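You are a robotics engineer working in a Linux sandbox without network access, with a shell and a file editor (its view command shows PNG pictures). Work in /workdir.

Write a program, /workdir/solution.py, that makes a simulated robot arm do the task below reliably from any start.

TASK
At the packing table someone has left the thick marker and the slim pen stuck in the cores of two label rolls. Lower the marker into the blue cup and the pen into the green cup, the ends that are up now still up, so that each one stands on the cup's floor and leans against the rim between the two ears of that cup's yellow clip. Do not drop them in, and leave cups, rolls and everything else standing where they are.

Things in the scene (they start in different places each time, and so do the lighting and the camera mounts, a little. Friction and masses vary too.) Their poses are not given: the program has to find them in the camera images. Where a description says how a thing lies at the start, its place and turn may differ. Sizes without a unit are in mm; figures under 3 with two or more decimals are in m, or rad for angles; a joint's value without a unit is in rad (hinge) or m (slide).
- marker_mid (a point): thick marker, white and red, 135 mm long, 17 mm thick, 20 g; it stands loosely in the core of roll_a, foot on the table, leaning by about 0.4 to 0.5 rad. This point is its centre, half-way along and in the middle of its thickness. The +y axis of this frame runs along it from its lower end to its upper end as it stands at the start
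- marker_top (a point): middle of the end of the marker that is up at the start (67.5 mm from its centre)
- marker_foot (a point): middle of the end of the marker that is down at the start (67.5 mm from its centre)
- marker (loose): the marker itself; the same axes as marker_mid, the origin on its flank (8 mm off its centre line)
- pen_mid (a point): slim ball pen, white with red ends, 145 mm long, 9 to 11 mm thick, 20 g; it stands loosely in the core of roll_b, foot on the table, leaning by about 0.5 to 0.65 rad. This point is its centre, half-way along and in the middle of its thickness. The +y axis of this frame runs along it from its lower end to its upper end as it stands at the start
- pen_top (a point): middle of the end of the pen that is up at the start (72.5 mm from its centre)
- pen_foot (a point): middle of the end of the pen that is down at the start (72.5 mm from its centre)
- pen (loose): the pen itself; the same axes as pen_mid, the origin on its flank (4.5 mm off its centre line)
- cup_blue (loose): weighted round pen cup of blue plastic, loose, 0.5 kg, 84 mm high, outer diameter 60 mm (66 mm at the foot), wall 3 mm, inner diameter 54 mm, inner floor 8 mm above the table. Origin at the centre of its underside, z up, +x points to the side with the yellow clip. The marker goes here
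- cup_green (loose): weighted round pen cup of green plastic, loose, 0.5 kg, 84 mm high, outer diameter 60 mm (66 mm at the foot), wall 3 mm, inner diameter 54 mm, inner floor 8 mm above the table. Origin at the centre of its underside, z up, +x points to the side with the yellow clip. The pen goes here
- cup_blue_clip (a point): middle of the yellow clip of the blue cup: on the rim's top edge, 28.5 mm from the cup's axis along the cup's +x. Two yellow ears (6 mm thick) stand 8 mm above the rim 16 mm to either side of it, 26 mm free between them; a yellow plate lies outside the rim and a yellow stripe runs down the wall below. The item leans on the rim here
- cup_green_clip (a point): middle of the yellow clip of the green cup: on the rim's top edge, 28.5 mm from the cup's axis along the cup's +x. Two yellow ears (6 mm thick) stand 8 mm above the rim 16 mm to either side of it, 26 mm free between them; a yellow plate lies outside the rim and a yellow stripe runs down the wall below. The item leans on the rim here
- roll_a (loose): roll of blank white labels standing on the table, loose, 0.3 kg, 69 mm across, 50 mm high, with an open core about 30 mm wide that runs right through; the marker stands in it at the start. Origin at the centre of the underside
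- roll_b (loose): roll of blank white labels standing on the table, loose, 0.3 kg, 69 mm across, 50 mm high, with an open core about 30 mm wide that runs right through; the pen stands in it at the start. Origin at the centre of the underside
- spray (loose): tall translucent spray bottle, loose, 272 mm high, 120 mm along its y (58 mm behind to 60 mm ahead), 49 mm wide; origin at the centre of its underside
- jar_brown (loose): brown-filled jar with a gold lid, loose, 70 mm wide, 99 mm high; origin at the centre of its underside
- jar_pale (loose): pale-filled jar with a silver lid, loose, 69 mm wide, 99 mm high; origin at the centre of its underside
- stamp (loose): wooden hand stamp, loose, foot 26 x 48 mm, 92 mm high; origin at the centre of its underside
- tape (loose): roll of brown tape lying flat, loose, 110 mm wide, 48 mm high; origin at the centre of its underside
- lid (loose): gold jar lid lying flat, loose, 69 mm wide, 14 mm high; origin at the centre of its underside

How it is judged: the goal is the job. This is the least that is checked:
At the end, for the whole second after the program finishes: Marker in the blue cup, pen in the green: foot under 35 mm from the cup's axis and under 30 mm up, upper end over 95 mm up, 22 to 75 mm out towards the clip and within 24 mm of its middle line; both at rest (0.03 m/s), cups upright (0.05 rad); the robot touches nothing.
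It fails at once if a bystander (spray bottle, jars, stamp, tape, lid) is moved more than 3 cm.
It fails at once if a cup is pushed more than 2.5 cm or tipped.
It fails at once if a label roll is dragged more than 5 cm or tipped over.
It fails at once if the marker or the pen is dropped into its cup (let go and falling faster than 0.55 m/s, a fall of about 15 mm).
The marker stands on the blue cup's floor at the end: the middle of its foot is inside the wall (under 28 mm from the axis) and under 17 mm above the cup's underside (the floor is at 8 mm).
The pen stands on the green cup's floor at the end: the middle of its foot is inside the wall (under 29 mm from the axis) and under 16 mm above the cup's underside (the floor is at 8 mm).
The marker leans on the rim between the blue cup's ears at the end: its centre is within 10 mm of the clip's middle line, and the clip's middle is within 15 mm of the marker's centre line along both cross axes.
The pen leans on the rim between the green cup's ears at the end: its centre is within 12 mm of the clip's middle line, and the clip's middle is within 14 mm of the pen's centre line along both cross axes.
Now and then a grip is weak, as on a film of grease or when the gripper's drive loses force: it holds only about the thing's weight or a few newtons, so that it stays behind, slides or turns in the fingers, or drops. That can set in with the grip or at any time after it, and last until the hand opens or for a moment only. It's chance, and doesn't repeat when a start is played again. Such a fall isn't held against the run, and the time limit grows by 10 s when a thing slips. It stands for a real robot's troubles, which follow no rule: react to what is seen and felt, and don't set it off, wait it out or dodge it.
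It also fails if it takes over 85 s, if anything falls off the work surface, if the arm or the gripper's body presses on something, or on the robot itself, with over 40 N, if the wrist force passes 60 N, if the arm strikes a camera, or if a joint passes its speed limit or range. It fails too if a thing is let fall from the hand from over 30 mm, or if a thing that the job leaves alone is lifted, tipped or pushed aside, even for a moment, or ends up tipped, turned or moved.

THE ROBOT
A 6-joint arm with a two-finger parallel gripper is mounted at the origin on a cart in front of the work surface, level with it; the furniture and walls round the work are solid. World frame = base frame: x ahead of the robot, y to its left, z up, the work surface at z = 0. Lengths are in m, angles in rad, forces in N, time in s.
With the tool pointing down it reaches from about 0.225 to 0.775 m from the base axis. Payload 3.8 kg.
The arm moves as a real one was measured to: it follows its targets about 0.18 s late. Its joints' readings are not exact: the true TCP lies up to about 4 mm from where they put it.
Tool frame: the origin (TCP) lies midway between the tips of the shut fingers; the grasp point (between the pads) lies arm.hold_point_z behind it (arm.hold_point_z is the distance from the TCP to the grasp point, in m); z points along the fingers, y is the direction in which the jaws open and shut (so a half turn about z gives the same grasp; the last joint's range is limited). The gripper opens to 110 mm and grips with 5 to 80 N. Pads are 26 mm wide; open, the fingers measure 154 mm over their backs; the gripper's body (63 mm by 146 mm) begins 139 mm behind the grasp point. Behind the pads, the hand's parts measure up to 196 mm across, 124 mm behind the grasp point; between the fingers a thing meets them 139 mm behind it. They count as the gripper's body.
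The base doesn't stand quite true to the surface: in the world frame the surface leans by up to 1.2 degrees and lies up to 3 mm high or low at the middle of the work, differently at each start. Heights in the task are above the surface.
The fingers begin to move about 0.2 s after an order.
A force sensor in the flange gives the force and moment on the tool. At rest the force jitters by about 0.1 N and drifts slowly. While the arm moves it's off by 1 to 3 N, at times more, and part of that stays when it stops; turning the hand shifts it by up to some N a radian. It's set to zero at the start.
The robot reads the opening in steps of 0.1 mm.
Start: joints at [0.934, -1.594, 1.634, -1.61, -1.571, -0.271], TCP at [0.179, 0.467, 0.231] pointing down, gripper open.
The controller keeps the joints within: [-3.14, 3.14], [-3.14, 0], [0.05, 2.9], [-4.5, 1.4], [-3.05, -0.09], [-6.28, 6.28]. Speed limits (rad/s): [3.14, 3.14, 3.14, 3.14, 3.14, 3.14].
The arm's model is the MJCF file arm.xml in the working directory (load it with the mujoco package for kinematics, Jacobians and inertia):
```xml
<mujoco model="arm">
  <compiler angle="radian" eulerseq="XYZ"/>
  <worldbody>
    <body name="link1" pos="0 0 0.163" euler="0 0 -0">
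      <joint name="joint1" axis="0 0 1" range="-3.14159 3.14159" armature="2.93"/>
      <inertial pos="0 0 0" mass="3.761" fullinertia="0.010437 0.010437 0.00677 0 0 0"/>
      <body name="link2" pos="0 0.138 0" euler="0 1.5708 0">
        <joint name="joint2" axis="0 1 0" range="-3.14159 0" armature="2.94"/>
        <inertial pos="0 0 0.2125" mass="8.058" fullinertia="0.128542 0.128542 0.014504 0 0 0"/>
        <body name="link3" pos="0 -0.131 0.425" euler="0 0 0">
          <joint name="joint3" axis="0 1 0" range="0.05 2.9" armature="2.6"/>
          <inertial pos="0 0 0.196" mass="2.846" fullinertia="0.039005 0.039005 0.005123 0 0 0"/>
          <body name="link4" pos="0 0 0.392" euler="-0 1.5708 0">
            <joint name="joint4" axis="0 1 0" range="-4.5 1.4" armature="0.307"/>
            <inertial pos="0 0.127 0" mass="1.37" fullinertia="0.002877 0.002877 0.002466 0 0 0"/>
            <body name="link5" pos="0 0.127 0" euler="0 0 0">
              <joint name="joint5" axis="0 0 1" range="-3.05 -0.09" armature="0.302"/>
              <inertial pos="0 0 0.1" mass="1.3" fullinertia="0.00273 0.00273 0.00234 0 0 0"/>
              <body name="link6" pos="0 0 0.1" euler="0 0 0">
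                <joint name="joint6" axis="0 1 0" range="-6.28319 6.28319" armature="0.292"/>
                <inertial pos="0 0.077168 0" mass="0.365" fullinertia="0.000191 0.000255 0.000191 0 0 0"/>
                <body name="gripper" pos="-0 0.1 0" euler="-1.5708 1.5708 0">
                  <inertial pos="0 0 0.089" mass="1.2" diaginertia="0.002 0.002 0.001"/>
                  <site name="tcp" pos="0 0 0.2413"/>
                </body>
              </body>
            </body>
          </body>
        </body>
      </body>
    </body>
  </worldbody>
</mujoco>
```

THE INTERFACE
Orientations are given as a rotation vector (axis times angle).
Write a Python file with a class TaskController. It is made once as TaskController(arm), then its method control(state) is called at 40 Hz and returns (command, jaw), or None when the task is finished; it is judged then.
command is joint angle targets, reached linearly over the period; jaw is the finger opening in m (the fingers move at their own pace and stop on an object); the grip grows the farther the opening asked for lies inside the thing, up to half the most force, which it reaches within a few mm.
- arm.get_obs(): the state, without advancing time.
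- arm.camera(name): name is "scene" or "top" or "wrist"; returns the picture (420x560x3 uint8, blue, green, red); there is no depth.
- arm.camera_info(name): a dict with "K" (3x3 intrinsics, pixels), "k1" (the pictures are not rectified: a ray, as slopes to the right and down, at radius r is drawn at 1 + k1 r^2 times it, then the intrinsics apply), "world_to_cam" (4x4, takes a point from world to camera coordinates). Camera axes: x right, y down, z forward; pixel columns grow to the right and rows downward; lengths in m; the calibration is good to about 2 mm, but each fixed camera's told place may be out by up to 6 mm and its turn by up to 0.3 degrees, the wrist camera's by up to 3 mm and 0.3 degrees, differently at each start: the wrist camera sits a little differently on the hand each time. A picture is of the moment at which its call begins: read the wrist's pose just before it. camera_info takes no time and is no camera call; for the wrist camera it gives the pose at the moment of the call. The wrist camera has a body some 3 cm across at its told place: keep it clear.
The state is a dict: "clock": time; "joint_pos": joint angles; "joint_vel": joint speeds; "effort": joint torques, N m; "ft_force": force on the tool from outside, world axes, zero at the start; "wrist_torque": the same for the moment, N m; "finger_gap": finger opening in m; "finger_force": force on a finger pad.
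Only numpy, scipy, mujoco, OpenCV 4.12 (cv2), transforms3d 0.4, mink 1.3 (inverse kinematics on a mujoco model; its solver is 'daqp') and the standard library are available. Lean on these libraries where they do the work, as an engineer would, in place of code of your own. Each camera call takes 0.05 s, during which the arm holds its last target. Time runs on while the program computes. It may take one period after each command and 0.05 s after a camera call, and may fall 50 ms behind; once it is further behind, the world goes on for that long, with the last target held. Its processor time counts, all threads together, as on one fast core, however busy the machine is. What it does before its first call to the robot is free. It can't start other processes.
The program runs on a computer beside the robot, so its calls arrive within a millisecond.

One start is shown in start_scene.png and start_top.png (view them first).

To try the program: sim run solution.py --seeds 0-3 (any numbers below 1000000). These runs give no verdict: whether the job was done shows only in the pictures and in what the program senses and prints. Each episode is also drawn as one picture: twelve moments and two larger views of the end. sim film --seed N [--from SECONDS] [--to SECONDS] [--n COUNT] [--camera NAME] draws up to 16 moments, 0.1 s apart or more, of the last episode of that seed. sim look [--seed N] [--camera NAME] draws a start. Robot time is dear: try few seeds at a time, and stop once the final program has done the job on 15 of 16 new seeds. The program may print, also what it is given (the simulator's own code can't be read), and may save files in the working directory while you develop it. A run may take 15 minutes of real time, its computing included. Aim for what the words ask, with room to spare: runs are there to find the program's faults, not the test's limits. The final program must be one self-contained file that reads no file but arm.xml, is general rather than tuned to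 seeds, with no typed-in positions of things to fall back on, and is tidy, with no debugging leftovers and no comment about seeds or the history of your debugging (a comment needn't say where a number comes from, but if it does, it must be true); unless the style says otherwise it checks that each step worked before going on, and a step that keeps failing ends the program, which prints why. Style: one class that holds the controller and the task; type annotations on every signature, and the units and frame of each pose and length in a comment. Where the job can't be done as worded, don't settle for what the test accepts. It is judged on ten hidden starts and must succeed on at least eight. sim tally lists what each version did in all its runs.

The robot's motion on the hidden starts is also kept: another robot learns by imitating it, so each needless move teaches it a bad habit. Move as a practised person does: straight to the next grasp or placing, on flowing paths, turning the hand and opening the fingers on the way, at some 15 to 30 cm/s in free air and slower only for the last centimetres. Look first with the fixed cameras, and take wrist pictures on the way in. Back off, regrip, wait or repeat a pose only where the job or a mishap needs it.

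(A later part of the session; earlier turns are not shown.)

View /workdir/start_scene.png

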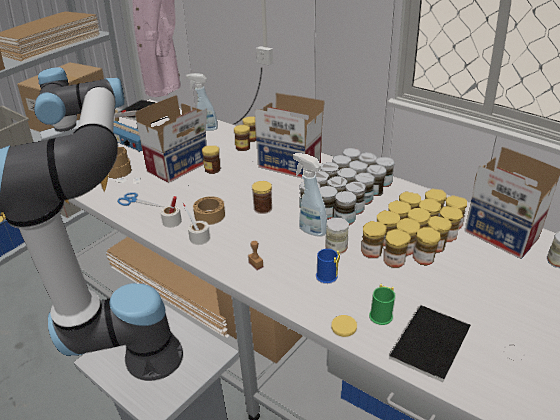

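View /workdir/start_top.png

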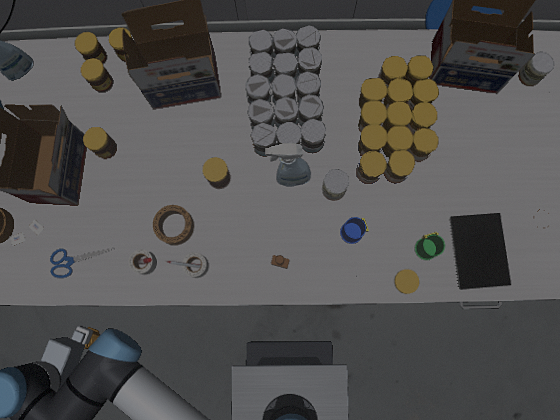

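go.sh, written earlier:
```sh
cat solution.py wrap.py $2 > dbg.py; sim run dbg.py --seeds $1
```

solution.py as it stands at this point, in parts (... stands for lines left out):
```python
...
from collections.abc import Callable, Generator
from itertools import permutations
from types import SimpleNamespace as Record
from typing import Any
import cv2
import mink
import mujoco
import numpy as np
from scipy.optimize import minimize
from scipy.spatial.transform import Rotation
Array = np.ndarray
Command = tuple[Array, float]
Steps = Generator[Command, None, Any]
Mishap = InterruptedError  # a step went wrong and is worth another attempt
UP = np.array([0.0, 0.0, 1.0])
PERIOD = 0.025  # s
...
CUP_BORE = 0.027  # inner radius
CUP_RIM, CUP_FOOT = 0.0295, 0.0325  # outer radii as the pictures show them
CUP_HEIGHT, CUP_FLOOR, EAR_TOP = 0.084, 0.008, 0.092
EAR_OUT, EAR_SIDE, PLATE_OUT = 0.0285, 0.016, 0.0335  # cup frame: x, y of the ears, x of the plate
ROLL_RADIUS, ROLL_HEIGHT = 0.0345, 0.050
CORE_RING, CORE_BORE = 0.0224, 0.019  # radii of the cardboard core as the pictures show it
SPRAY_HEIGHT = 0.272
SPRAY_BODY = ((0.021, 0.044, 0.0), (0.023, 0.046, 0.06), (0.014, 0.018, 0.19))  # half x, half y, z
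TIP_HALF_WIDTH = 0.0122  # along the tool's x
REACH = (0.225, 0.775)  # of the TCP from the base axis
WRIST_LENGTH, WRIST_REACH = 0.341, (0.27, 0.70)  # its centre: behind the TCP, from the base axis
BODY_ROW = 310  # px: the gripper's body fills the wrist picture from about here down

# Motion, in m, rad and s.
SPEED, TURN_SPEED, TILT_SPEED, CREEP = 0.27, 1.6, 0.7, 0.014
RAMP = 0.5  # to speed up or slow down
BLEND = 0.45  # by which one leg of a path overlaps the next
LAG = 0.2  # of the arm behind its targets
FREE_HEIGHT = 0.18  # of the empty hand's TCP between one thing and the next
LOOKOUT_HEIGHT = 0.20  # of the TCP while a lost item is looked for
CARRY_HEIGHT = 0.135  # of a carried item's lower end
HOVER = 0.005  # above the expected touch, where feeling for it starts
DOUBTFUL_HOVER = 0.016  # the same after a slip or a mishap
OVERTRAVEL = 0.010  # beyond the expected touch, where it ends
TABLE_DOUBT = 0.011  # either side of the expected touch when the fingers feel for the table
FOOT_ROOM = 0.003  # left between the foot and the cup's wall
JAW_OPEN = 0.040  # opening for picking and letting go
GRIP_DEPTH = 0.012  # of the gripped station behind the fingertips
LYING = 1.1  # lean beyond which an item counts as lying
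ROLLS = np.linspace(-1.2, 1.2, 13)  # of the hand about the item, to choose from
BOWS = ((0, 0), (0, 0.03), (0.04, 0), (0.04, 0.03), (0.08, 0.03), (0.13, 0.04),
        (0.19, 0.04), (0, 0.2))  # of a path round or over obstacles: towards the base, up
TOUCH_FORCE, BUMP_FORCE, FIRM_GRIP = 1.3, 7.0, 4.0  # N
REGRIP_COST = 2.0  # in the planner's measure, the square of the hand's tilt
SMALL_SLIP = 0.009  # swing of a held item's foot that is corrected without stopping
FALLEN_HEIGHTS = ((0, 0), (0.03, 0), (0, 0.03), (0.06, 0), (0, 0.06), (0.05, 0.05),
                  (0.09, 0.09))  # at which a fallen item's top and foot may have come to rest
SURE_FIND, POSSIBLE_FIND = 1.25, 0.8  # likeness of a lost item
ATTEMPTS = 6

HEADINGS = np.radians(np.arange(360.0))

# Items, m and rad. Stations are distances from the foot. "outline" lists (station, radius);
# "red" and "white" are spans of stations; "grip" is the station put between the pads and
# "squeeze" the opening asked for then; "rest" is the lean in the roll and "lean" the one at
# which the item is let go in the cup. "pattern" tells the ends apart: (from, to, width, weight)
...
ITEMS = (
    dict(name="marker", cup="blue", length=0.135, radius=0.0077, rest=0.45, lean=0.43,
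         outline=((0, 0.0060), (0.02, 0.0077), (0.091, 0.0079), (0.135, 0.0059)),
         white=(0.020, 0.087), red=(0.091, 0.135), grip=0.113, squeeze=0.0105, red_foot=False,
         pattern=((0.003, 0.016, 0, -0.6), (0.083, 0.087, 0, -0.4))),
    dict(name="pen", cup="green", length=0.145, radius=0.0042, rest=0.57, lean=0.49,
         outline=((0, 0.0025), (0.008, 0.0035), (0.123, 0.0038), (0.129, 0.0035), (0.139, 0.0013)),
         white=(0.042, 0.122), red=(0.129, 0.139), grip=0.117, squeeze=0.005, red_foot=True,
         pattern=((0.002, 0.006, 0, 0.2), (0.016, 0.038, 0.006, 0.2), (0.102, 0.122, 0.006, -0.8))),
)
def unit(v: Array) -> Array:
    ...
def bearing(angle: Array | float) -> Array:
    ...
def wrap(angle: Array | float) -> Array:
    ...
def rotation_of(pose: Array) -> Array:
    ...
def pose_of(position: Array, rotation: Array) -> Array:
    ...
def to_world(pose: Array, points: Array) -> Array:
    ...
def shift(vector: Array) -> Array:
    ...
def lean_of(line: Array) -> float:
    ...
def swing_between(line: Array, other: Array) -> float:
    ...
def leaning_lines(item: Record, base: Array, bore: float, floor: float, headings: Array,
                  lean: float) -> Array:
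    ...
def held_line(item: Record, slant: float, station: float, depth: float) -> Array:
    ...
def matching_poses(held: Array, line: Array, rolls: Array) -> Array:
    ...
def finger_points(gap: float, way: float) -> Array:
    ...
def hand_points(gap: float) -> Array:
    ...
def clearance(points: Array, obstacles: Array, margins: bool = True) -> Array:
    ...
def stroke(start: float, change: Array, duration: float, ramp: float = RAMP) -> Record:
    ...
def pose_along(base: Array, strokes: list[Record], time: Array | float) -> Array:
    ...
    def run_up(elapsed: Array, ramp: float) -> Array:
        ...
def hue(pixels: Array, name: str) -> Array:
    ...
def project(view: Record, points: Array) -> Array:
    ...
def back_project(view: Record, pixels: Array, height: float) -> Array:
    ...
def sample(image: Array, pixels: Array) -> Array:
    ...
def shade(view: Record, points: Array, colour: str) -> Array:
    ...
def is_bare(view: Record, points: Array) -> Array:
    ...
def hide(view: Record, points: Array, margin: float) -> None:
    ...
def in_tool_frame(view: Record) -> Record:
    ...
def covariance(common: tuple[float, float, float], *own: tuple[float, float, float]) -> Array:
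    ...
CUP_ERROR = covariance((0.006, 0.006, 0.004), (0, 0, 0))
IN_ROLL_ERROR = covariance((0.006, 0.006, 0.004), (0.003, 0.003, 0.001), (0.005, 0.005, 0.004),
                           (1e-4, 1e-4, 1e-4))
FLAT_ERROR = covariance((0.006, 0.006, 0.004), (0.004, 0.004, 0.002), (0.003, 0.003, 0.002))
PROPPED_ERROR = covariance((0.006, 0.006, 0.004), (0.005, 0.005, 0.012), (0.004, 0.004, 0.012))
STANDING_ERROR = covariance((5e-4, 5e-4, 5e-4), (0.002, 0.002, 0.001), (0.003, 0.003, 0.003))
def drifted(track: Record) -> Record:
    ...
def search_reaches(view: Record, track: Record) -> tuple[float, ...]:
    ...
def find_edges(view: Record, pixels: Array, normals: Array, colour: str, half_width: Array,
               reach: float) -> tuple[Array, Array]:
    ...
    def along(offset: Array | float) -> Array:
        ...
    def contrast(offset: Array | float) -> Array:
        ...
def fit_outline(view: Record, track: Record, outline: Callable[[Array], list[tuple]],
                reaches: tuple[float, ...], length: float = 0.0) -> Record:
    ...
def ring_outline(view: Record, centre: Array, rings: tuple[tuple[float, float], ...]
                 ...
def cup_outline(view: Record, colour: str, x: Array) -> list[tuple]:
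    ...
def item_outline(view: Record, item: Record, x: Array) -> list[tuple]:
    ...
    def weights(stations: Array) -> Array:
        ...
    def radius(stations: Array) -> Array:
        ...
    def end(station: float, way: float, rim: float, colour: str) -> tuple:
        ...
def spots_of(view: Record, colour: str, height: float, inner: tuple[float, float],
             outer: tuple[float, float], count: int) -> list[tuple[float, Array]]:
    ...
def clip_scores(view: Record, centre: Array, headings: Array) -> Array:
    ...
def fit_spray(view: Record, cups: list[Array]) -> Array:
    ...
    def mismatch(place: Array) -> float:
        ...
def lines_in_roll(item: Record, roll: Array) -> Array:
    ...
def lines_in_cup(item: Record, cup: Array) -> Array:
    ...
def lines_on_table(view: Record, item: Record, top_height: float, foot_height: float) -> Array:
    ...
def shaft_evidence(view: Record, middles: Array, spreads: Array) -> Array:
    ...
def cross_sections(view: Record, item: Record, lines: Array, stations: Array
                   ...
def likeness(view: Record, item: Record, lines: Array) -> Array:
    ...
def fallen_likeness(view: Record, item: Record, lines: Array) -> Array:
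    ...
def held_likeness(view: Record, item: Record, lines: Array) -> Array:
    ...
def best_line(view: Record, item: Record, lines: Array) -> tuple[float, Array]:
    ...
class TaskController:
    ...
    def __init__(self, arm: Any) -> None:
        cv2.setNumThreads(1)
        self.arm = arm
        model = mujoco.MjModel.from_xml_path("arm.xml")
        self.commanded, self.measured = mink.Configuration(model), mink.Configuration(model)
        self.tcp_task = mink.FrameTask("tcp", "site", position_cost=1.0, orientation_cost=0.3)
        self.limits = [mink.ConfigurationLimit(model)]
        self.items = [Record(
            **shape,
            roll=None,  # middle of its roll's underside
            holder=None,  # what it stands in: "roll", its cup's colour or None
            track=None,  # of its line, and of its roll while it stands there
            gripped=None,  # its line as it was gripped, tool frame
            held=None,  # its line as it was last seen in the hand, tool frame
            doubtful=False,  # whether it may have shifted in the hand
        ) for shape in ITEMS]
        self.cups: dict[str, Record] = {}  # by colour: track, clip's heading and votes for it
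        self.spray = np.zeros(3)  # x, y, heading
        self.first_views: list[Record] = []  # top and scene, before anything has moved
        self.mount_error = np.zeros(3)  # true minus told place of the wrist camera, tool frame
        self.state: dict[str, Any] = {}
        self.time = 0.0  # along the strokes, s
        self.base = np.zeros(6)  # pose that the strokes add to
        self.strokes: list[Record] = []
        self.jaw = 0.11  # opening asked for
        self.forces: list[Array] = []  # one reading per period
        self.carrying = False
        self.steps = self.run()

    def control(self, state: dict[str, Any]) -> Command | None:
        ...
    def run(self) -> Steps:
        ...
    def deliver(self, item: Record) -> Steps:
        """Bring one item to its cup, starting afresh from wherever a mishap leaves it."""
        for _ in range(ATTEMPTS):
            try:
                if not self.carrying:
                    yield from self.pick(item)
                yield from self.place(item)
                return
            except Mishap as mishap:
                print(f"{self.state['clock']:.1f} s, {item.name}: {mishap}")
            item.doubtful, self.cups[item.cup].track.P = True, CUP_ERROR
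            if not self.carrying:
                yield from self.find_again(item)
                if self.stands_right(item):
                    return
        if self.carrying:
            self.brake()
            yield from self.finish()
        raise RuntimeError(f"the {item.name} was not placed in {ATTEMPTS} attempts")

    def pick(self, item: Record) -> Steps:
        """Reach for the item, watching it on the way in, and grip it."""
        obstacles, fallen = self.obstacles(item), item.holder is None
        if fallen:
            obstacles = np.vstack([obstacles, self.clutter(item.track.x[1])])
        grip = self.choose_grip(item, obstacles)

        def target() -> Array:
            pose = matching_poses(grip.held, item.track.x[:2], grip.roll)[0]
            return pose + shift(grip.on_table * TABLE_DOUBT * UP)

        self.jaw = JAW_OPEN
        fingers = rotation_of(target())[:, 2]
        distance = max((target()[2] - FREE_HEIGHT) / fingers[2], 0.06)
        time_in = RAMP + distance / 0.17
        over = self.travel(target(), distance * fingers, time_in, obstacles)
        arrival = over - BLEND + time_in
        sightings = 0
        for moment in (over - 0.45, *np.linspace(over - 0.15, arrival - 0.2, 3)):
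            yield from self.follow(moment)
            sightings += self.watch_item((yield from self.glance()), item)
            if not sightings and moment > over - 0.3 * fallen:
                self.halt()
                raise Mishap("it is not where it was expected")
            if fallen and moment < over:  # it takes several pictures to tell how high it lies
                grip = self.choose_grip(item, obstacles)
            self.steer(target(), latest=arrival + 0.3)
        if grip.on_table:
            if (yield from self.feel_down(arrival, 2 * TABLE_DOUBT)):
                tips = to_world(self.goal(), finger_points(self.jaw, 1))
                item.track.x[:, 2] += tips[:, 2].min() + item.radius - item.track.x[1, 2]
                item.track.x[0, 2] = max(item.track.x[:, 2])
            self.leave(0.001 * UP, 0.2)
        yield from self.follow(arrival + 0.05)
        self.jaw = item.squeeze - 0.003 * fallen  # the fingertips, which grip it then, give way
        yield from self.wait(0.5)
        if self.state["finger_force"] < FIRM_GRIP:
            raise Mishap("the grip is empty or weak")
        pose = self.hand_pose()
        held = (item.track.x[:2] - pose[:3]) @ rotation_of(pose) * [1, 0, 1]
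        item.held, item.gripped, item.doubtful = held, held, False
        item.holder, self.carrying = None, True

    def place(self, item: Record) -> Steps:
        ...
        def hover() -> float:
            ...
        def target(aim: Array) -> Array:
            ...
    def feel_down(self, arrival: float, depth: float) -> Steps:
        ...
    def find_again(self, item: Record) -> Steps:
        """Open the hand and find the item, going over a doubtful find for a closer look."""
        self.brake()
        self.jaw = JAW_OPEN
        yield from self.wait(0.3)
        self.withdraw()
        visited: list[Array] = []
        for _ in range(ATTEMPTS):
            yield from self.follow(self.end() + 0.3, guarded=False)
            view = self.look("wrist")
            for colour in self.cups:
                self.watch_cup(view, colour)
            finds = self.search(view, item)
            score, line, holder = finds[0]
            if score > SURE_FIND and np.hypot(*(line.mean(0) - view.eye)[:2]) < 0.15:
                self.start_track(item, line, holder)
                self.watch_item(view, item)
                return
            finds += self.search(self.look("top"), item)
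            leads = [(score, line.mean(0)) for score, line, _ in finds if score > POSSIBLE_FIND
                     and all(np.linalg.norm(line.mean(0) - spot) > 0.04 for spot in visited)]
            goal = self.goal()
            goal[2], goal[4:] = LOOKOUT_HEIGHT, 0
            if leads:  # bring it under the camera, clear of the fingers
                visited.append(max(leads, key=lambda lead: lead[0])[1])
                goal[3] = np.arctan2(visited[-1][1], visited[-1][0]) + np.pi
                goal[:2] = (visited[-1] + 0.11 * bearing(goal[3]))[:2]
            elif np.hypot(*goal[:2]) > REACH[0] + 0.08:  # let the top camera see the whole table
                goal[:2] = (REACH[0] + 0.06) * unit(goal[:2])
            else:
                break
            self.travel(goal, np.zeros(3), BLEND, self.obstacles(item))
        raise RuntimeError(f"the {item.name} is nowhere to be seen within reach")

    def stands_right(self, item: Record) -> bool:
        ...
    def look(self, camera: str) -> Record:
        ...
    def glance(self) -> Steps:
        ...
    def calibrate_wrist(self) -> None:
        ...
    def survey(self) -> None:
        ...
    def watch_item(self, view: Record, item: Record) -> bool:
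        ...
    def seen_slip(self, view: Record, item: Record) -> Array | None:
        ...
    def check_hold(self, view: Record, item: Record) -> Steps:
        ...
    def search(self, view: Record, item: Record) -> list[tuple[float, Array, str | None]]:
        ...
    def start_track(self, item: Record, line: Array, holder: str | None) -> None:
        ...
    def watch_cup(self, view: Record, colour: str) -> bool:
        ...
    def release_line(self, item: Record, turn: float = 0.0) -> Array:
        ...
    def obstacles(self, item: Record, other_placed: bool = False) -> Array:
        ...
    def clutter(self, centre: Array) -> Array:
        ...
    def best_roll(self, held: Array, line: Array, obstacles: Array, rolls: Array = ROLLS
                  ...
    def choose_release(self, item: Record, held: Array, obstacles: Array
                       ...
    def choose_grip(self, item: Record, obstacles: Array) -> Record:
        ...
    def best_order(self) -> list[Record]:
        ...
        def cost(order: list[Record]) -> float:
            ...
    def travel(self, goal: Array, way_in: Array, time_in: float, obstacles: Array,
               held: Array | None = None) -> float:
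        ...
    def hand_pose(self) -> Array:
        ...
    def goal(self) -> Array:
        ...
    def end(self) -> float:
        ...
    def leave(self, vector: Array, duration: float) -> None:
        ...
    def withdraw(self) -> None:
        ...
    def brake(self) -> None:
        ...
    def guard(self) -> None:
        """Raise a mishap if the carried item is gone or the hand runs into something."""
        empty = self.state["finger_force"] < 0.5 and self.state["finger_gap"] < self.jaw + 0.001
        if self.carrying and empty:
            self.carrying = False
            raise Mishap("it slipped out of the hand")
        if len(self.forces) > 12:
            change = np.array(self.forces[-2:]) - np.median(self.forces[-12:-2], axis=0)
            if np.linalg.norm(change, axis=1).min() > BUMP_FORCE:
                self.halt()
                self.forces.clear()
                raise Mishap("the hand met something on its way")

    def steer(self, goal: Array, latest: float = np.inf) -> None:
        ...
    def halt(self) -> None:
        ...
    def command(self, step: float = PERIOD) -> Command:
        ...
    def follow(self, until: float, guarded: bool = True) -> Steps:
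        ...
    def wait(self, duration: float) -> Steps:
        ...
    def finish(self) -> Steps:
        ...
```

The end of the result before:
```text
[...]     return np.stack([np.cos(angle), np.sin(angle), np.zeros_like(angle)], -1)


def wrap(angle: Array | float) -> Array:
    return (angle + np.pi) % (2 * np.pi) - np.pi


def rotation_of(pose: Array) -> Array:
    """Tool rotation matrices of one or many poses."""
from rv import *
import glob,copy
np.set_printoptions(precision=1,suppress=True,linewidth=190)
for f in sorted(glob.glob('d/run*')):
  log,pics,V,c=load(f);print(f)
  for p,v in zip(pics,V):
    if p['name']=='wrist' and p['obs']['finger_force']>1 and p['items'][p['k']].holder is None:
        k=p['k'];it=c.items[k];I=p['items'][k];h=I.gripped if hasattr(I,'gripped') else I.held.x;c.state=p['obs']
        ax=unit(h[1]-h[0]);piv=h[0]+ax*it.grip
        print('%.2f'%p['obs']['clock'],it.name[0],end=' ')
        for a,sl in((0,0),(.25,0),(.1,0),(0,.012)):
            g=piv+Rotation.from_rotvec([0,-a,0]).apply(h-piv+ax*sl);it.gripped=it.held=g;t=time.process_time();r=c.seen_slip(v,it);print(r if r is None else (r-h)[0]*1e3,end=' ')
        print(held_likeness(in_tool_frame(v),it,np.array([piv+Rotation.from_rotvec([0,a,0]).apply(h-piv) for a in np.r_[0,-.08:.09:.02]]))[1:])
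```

```bash
cd /workdir && sh go.sh 16-17 drop.py 2>&1 | tail -50
```

```text
seed 16: ran (21.23 s, 0.28 s of it while the program computed)
  peaks (forces smoothed over 0.04 s; joint_speed as a share of its limit): {'wrist_N': 15.73, 'joint_speed': 0.54}
  printed:
    d/run_0.278_0.011.pk
    5.9 s, pen: it slipped out of the hand
      search 7.1 1.99 green [621. 254.  10. 606. 200. 143.]
    11.2 s, marker: it slipped out of the hand
      search 11.8 1.87 roll [ 523. -243.    7.  494. -294.  128.]
    15.9 s, marker: the hand met something on its way
    Done: both items stand in their cups and lean in the clips.
seed 17: ran (28.46 s, 0.61 s of it while the program computed)
  peaks (forces smoothed over 0.04 s; joint_speed as a share of its limit): {'wrist_N': 39.81, 'joint_speed': 0.56}
  printed:
    d/run_0.292_-0.008.pk
    6.2 s, marker: it slipped out of the hand
      search 6.8 0.69 roll [472.  72.   3. 496.  11. 121.]
      search 7.0 1.78 None [510.  -3.   8. 382. -45.   8.]
      search 8.8 1.65 None [519.  -9.   8. 389. -47.   8.]
    10.8 s, marker: the hand met something on its way
      search 12.5 1.63 None [519.  -9.   8. 389. -46.   8.]
    14.4 s, marker: the hand met something on its way
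      search 16.1 1.81 None [519. -13.   8. 388. -46.   8.]
    18.0 s, marker: the hand met something on its way
      search 19.7 1.75 None [520. -13.   8. 389. -45.   8.]
    21.6 s, marker: the hand met something on its way
      search 23.4 1.83 None [519. -13.   8. 388. -45.   8.]
    25.2 s, marker: the hand met something on its way
      search 27.0 1.77 None [519. -13.   8. 389. -45.   8.]
    Stopped: the marker was not placed in 6 attempts
seed 16 drawn, picture: /workdir/pics/film_35_16.png
seed 17 drawn, picture: /workdir/pics/film_35_17.png
2 run
```

View /workdir/pics/film_35_17.png

View /workdir/pics/film_35_16.png

```bash
cd /workdir && cat rv.py; cat > t20.py <<'EOF'
from rv import *
import sys
np.set_printoptions(precision=1,suppress=True,linewidth=190)
log,pics,V,c=load(sys.argv[1])
for st,cm,dt in log:
    if float(sys.argv[2])<st['clock']<float(sys.argv[3]):
        c.state=st;p=c.hand_pose();print('%.3f'%st['clock'],p[:3]*1e3,np.degrees(p[3:]),np.array(st['ft_force']),'%.1f %.1f'%(st['finger_gap']*1e3,st['finger_force']))
EOF
python t20.py d/run_0.292_-0.008.pk 10.1 11.1; python t20.py d/run_0.278_0.011.pk 15.2 16.3
```

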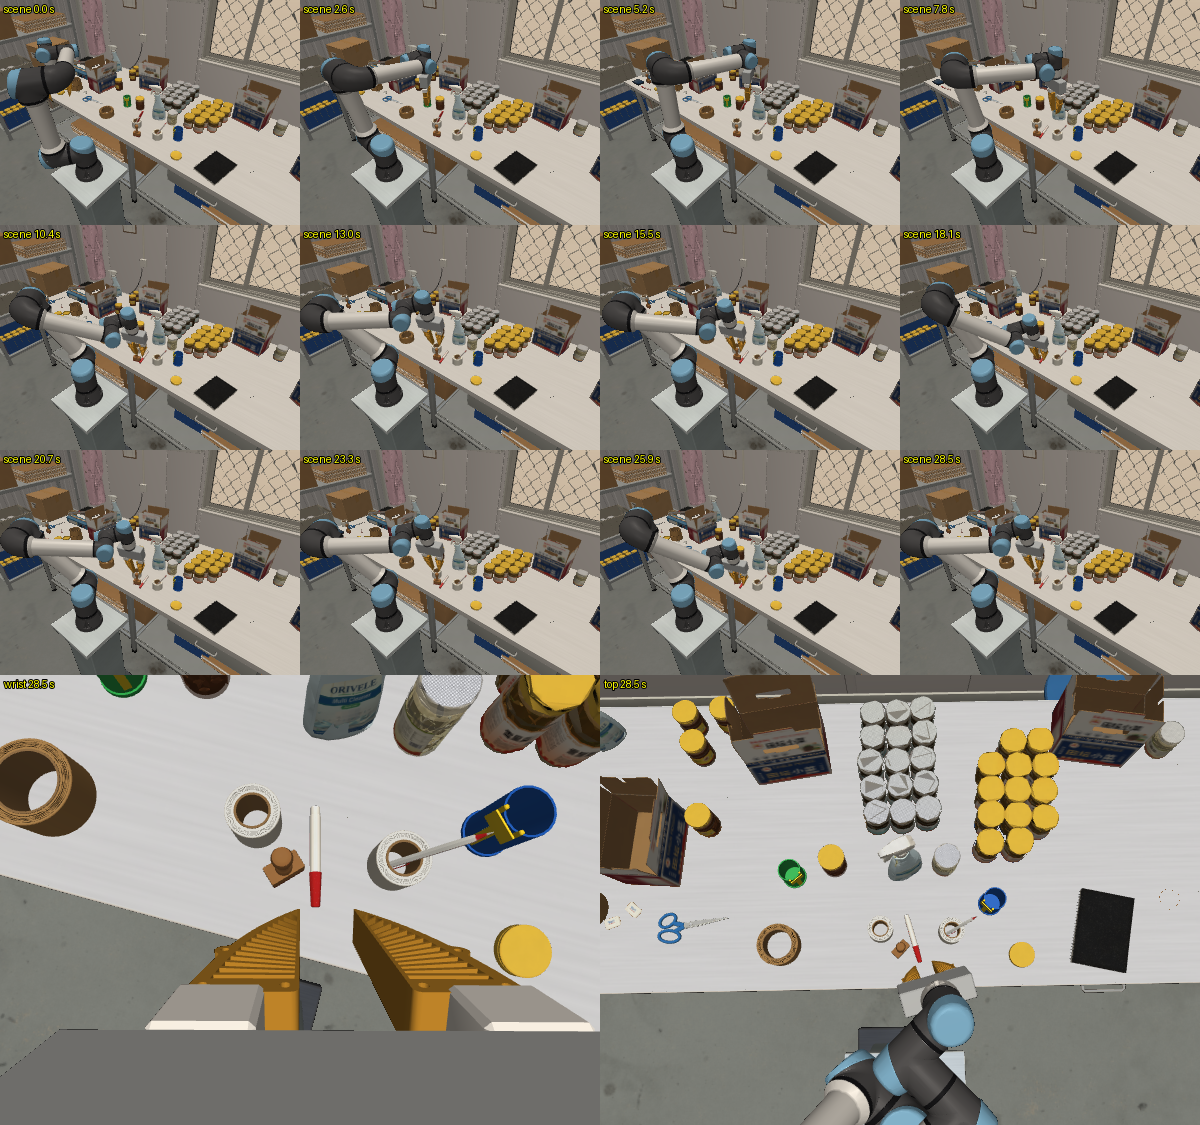

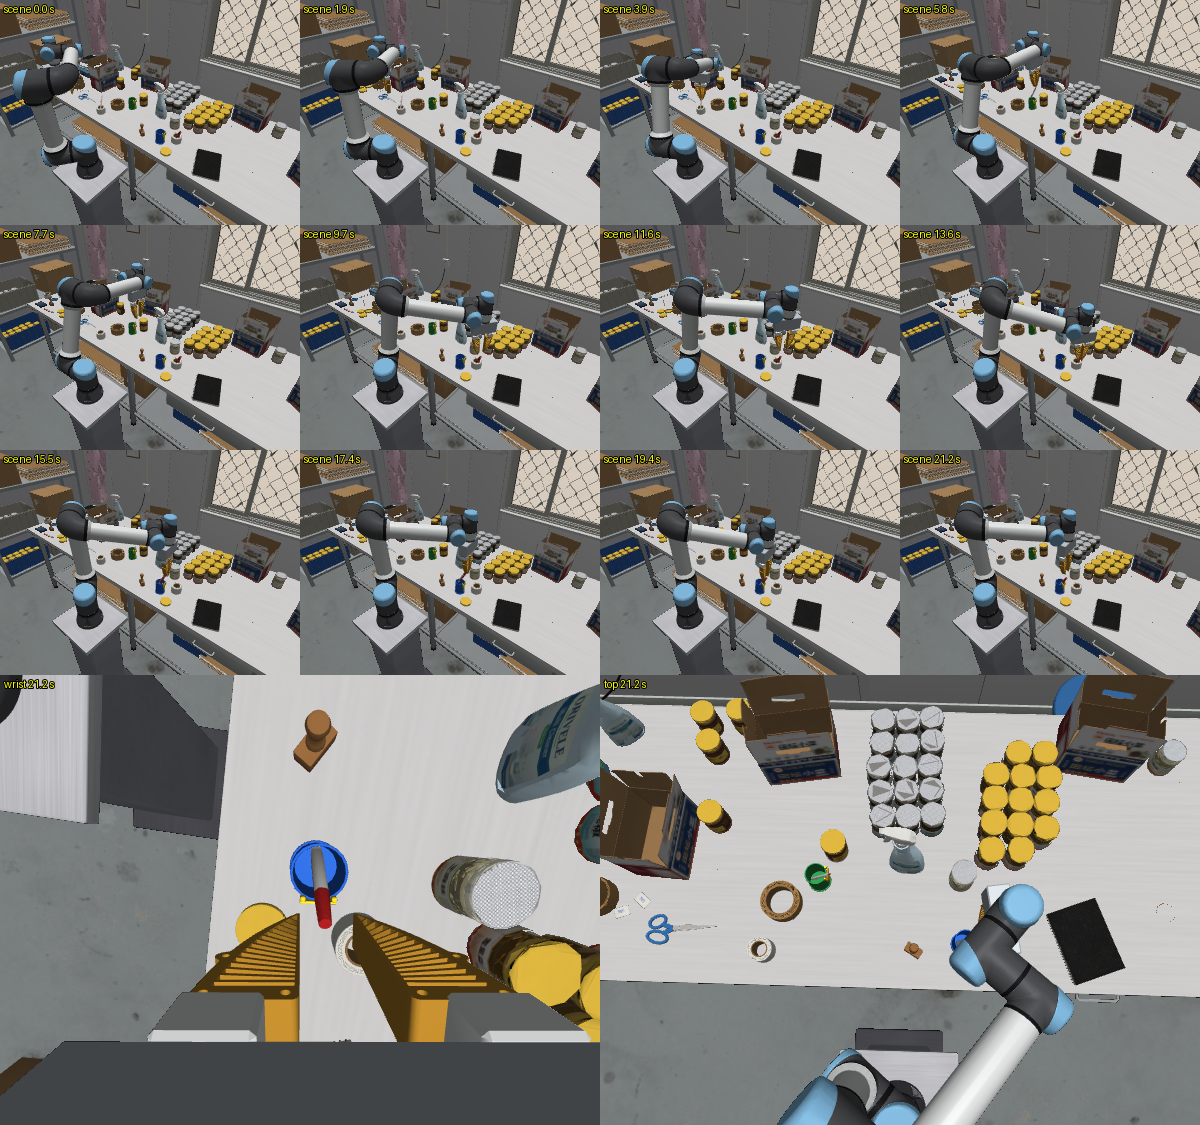

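```text
import sys,os
from t2 import *
def load(f):
    log,pics=pickle.load(open(f,'rb'));a=Arm();c=TaskController(a);V=[]
    for p in pics:
        a.o=p['obs'];a.d={p['name']:(p['info'],p['im'])};c.mount_error=p['mount'];V.append(c.look(p['name']))
    return log,pics,V,c
if __name__=='__main__':
  np.set_printoptions(precision=1,suppress=True,linewidth=170)
  log,pics,V,c=load(sys.argv[1]);A=[]
  lo,hi=(map(float,sys.argv[2:4]) if len(sys.argv)>2 else (0,999))
  for p,v in list(zip(pics,V))[2:]:
    if p['name']!='wrist' or not lo<=p['obs']['clock']<=hi: continue
    it=p['items'][p['k']] if 'k' in p else p['items'][int(os.environ['K'])];cup=p['cups'][it.cup]
    held=p['obs']['finger_force']>1
    x=to_world(v.pose,it.held) if held else it.track.x
    G=[(w[:,:0],w@x+o,u,k) for w,o,u,k in item_outline(v,it,x)]
    G+=[(w[:,:0],w@cup.track.x+o,u,k) for w,o,u,k in cup_outline(v,it.cup,cup.track.x)]
    E=cup.track.x+EAR_OUT*bearing(cup.heading)+np.outer([-1,1],EAR_SIDE*bearing(cup.heading+np.pi/2))+.089*UP
    G+=[(np.zeros((2,0)),E,0*E,'e')]
    im=draw(v,G,np.zeros((0,3)),(305,int(os.environ.get('Y',178))),int(os.environ.get('S',80)));cv2.putText(im,'%.2f'%p['obs']['clock'],(5,20),0,.6,(0,0,0),2);A.append(im)
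    print('%.2f'%p['obs']['clock'],it.name,'tcp',v.pose[:3]*1e3,*(('held',it.held.ravel()*1e3,round(getattr(it.held,'support',0),2),'cup',cup.track.x[0]*1e3,round(cup.track.support,2),np.degrees(cup.heading).round()) if held else (x.ravel()*1e3,round(getattr(it.track,'support',0),2))))
  sheet(A[:30],5)
  import os
  if os.environ.get('L'):
    for st,cm,dt in log:
      if lo<=st['clock']<=hi:
        c.state=st;print('%.3f'%st['clock'],c.hand_pose()[:3]*1e3,np.array(st['ft_force']),np.array(st['wrist_torque'])*100,'%.1f %.1f'%(st['finger_gap']*1e3,st['finger_force']),cm and round(cm[1]*1e3,1),int(dt*1e3))
10.117 [378.9 -49.1 120.5] [-165.     4.4  -16.6] [ 1.9 -0.4  1.2] 40.0 0.0
10.142 [380.2 -48.8 116.6] [-165.     4.4  -16.6] [ 2.5 -0.   1.7] 40.0 0.0
10.167 [381.4 -48.5 112.6] [-165.     4.4  -16.6] [ 2.  -0.1  1.5] 40.0 0.0
10.242 [385.2 -47.6 100.1] [-165.     4.4  -16.6] [ 3.5 -0.8  0.8] 40.0 0.0
10.267 [386.2 -47.2  96.1] [-165.     4.5  -16.6] [ 2.7 -0.1  1. ] 40.0 0.0
10.292 [387.4 -46.8  92.3] [-165.     4.5  -16.6] [ 2.1 -0.2  1.5] 40.0 0.0
10.317 [388.6 -46.6  88.5] [-165.     4.4  -16.6] [ 2.  -0.5  1.3] 40.0 0.0
10.342 [389.9 -46.3  84.5] [-165.     4.4  -16.6] [ 2.2 -0.8  2.5] 40.0 0.0
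10.367 [391.1 -45.9  80.5] [-165.     4.4  -16.6] [ 2.5 -2.2  2.6] 40.0 0.0
10.392 [392.3 -45.6  76.4] [-165.     4.4  -16.6] [ 2.1 -1.8  2.2] 40.0 0.1
10.417 [393.4 -45.2  72.4] [-165.     4.4  -16.6] [ 1.8 -1.4  1.9] 40.0 0.1
10.442 [394.6 -44.9  68.4] [-165.     4.4  -16.6] [ 2.4 -1.3  0.9] 40.0 0.1
10.467 [395.8 -44.5  64.4] [-165.1    4.4  -16.6] [ 2.6 -1.4  1.3] 40.0 0.1
10.492 [396.9 -44.1  60.5] [-165.1    4.4  -16.6] [ 2.8 -0.7  0.5] 40.0 0.0
10.517 [398.  -43.7  56.7] [-165.1    4.4  -16.6] [ 3.1 -1.4  0.9] 40.0 0.0
10.542 [399.  -43.3  53. ] [-165.1    4.4  -16.6] [ 2.6 -1.1  1.5] 40.0 0.1
10.567 [400.  -43.   49.4] [-165.1    4.4  -16.6] [ 3.2 -0.9  1.5] 40.0 0.1
10.592 [401.  -42.6  46. ] [-165.1    4.4  -16.6] [ 2.9 -0.6  1.7] 40.0 0.1
10.617 [401.9 -42.2  42.7] [-165.2    4.4  -16.6] [ 3.1 -0.5  1.3] 40.0 0.1
10.642 [402.7 -41.9  39.7] [-165.2    4.4  -16.6] [ 2.7 -0.9  1. ] 40.0 0.1
10.667 [403.5 -41.6  36.8] [-165.2    4.4  -16.6] [ 3.  -0.9  0.6] 40.0 0.1
10.742 [405.6 -40.9  29.7] [-165.2    4.4  -16.6] [2.7 0.3 7. ] 40.0 3.4
10.767 [406.4 -40.8  28.2] [-165.2    4.4  -16.6] [-1.2 -0.5 20.1] 40.0 10.2
10.792 [407.3 -40.9  27.2] [-165.2    4.3  -16.7] [-3.1 -0.8 32. ] 40.0 16.1
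10.817 [408.4 -41.   26.6] [-165.2    4.3  -16.8] [-3.5 -0.4 40.7] 40.0 20.3
10.842 [409.4 -41.2  26.3] [-165.1    4.3  -16.9] [-2.2 -0.7 45.9] 40.0 23.1
10.867 [410.  -41.3  26.2] [-165.1    4.2  -17. ] [-2.1 -1.2 43.7] 40.0 22.3
10.892 [410.2 -41.3  26.6] [-165.1    4.2  -17. ] [-1.1 -0.4 38.5] 40.0 20.0
10.917 [410.1 -41.4  26.9] [-165.1    4.2  -17. ] [ 1.2 -0.7 33.3] 40.0 17.1
10.942 [410.  -41.4  27.3] [-165.1    4.2  -17. ] [ 2.2 -0.6 28.9] 40.0 14.6
10.967 [409.8 -41.4  27.6] [-165.1    4.2  -17. ] [ 3.3 -0.2 25.6] 40.0 12.6
10.992 [409.6 -41.4  27.8] [-165.1    4.2  -17. ] [ 3.4 -0.6 22.8] 40.0 11.2
11.017 [409.4 -41.4  28. ] [-165.1    4.2  -17. ] [ 4.2 -0.4 20.9] 40.0 10.1
11.042 [409.3 -41.4  28.1] [-165.1    4.2  -17. ] [ 4.3 -0.5 19.5] 40.0 9.3
11.067 [409.2 -41.4  28.2] [-165.1    4.3  -17. ] [ 4.4 -0.3 18.3] 40.0 8.7
11.092 [409.1 -41.4  28.3] [-165.1    4.3  -17. ] [ 4.7 -0.4 17.6] 40.0 8.4
15.208 [ 455.2 -219.1  207.9] [-84.9   0.1  -0.1] [1.7 0.3 1.2] 11.0 17.1
15.233 [ 454.9 -217.7  204.4] [-84.5   0.1  -0.1] [1.5 1.  1.2] 11.0 17.1
15.258 [ 454.6 -216.4  200.7] [-84.1   0.   -0.1] [1.8 0.5 1.3] 11.0 17.1
15.283 [ 454.4 -215.2  196.7] [-83.9   0.   -0.1] [2.6 1.3 0.6] 11.0 17.1
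15.358 [ 453.9 -212.3  183.5] [-83.4   0.   -0. ] [ 2.2  0.9 -0. ] 11.0 17.1
15.383 [ 453.6 -211.3  179.2] [-83.3   0.   -0. ] [ 1.   0.4 -0.2] 11.0 17.1
15.408 [ 453.5 -210.5  175. ] [-83.2   0.   -0. ] [ 1.9 -0.   1.8] 11.0 17.1
15.433 [ 453.4 -209.8  170.8] [-83.2   0.   -0. ] [2.1 0.2 1.1] 11.0 17.1
15.458 [ 453.4 -209.1  166.4] [-83.1  -0.   -0. ] [2.3 0.3 0.1] 11.0 17.1
15.483 [ 453.2 -208.3  161.9] [-83.1  -0.   -0. ] [ 3.  -0.4  1.3] 11.0 17.1
15.508 [ 453.1 -207.6  157.4] [-83.1   0.   -0. ] [2.2 0.1 0.6] 11.0 17.1
15.533 [ 453.  -206.9  153. ] [-83.1   0.   -0. ] [ 2.1 -0.2  1.3] 11.0 17.1
15.608 [ 452.7 -204.8  140. ] [-83.   0.   0.] [ 2.2  1.3 -0.3] 11.0 17.1
15.633 [ 452.5 -204.2  136.3] [-83.   0.   0.] [2.3 1.2 0.2] 14.0 0.5
15.658 [ 452.4 -203.7  132.8] [-83.   0.   0.] [2.1 0.7 0.9] 17.3 0.0
15.683 [ 452.4 -203.2  129.7] [-83.   0.   0.] [1.8 0.7 0.2] 19.2 0.0
15.708 [ 452.3 -202.7  126.7] [-83.   0.   0.] [ 2.5 -0.2 -0.2] 20.3 0.0
15.733 [ 452.2 -202.3  123.9] [-83.   0.   0.] [ 2.2  0.7 -0.2] 17.9 0.1
15.758 [ 452.1 -201.9  121.4] [-82.9   0.    0. ] [2.6 0.8 0. ] 14.9 0.1
15.783 [ 452.1 -201.5  119.2] [-82.9   0.    0. ] [2.2 0.8 0.5] 13.2 0.7
15.808 [ 452.1 -201.3  117.3] [-82.8   0.    0. ] [1.9 0.3 2.3] 12.1 3.1
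15.833 [ 452.2 -201.3  115.8] [-82.8  -0.   -0. ] [ 2.5 -2.6  8.2] 11.5 5.4
15.858 [ 452.4 -201.5  114.7] [-82.7  -0.1  -0.1] [ 2.4 -1.8 12.2] 11.1 6.9
15.883 [ 452.6 -201.4  113.7] [-82.6  -0.1  -0.1] [ 2.3 -2.2 16.6] 11.0 8.2
15.908 [ 452.7 -201.4  112.9] [-82.5  -0.1  -0.1] [ 3.2 -2.2 17.3] 10.8 9.1
15.933 [ 452.9 -201.5  112.7] [-82.4  -0.2  -0.1] [ 2.8 -2.3 17.4] 10.8 9.5
15.958 [ 452.9 -201.6  112.9] [-82.5  -0.2  -0.2] [ 2.8 -2.  14.4] 10.8 9.6
15.983 [ 452.8 -201.6  113.2] [-82.5  -0.2  -0.1] [ 2.8 -1.3 10.3] 10.7 9.5
16.008 [ 452.8 -201.6  113.6] [-82.5  -0.2  -0.1] [ 2.6 -0.2  6.8] 10.7 9.4
16.033 [ 452.7 -201.6  114. ] [-82.5  -0.1  -0.1] [2.3 0.2 4.2] 10.7 9.3
16.058 [ 452.6 -201.5  114.4] [-82.6  -0.1  -0.1] [2.5 0.7 1.3] 10.7 9.1
16.083 [ 452.4 -201.5  115. ] [-82.6  -0.1  -0.1] [ 2.5  1.2 -0.7] 10.7 9.0
16.108 [ 452.4 -201.6  115.7] [-82.6  -0.1  -0. ] [ 2.9  1.1 -1.4] 10.7 9.0
16.133 [ 452.3 -201.8  116.8] [-82.6  -0.1  -0. ] [ 2.8  1.1 -1. ] 10.7 9.0
16.158 [ 452.4 -202.1  118.1] [-82.6  -0.1  -0. ] [ 2.4  1.7 -0.8] 10.7 9.0
16.183 [ 452.4 -202.5  119.8] [-82.6  -0.1  -0. ] [ 2.2  1.1 -0.8] 10.7 9.0
16.208 [ 452.5 -202.9  121.8] [-82.6  -0.1  -0. ] [ 2.   0.8 -0.7] 10.7 9.0
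16.233 [ 452.5 -203.4  124.2] [-82.7  -0.1  -0. ] [ 2.1  0.6 -1.6] 10.7 9.0
16.258 [ 452.6 -204.   126.9] [-82.7  -0.1  -0. ] [ 1.9  0.4 -1.7] 10.7 9.0
16.283 [ 452.7 -204.7  130.1] [-82.7  -0.1  -0. ] [ 1.6  1.2 -1.3] 10.7 9.0
```

```bash
cd /workdir && cat > e.py <<'EOF'
exec(open('ed.py').read())
rep("OVERTRAVEL = 0.010 ","OVERTRAVEL = 0.008 ")
rep("JAW_OPEN = 0.040  # opening for picking and letting go","""JAW_OPEN = 0.040  # opening for picking and letting go
FALLEN_ROOM = 0.012  # opening beyond a fallen item's thickness, as things may stand close by""")
rep("SPEED, TURN_SPEED, TILT_SPEED, CREEP = 0.27, 1.6, 0.7, 0.014\n","""SPEED, TURN_SPEED, TILT_SPEED, CREEP = 0.27, 1.6, 0.7, 0.014
REACH_IN, WARY_REACH_IN = 0.17, 0.10  # speeds of the way in to a standing and to a fallen item
""")
rep("""        self.jaw = JAW_OPEN
        fingers = rotation_of(target())""","""        self.jaw = 2 * item.radius + FALLEN_ROOM if fallen else JAW_OPEN
        fingers = rotation_of(target())""")
rep("distance / 0.17","distance / (WARY_REACH_IN if fallen else REACH_IN)")
rep("ATTEMPTS = 6\n","ATTEMPTS, BUMPS = 6, 3  # at one item, and in the whole job, before giving up\n")
rep("""        self.carrying = False
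        self.steps""","""        self.carrying = False
        self.bumps = 0
        self.steps""")
rep("""                self.forces.clear()
""","""                self.forces.clear()
                self.bumps += 1
""")
rep("""                if self.stands_right(item):
                    return
        if self.carrying:
            self.brake()
            yield from self.finish()
        raise RuntimeError(f"the {item.name} was not placed in {ATTEMPTS} attempts")""","""                if self.stands_right(item):
                    return
            if self.bumps >= BUMPS:
                break
        if self.carrying:
            self.brake()
            yield from self.finish()
        raise RuntimeError(f"the {item.name} could not be placed, for the reasons above")""")
save()
EOF
python e.py && awk 'length>100{print FILENAME":"FNR": "length}' solution.py; sh go.sh 18-19 drop.py 2>&1 | tail -50
```

```text
seed 18: ran (44.62 s, 0.64 s of it while the program computed)
  peaks (forces smoothed over 0.04 s; joint_speed as a share of its limit): {'wrist_N': 5.29, 'joint_speed': 0.61}
  printed:
    d/run_0.249_-0.011.pk
    5.9 s, marker: it slipped out of the hand
      search 6.5 0.31 None [ 657. -134.   58.  736.  -25.   58.]
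      search 6.6 0.21 None [ 671. -108.    8.  662. -243.    8.]
      search 8.2 0.0 roll [590. 341.   4. 642. 341. 129.]
      search 8.2 1.03 roll [612. 351.   4. 580. 311. 129.]
      search 11.2 0.8 None [464. 143.   8. 592. 185.   8.]
      search 11.2 0.23 None [1055.  453.    8. 1097.  325.    8.]
      search 13.1 0.4 None [595. 125.   8. 474. 184.   8.]
      search 13.2 1.03 None [461. 183.   8. 596. 183.   8.]
      search 14.7 1.34 None [461. 174.   8. 596. 179.   8.]
    23.8 s, marker: it has turned between the pads
    28.7 s, marker: it is not seen to lean in the clip
      search 29.4 1.8 blue [386. 156.   8. 447. 175. 127.]
    34.4 s, pen: it slipped out of the hand
      search 35.8 1.21 green [ 535. -249.   12.  465. -222.  136.]
      search 35.9 0.8 None [485.  91.   4. 353. 150.   4.]
      search 37.3 1.99 green [ 531. -248.   10.  463. -225.  136.]
    Done: both items stand in their cups and lean in the clips.
seed 19: ran (13.95 s, 0.68 s of it while the program computed)
  peaks (forces smoothed over 0.04 s; joint_speed as a share of its limit): {'wrist_N': 1.69, 'joint_speed': 0.54}
  printed:
    d/run_0.266_-0.018.pk
    7.4 s, marker: it slipped out of the hand
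      search 8.0 0.58 None [429. -93.   8. 546. -26.   8.]
      search 8.0 0.38 roll [ 488. -285.   -4.  481. -220.  114.]
      search 9.7 0.06 None [ 285. -103.   98.  285.   32.   98.]
      search 9.8 1.79 None [482. -44.   8. 604.  16.   8.]
      search 12.5 1.88 None [483. -53.   8. 602.  10.   8.]
    Stopped: there is no free way for the hand
seed 18 drawn, picture: /workdir/pics/film_37_18.png
seed 19 drawn, picture: /workdir/pics/film_37_19.png
2 run
```

View /workdir/pics/film_37_19.png

View /workdir/pics/film_37_18.png

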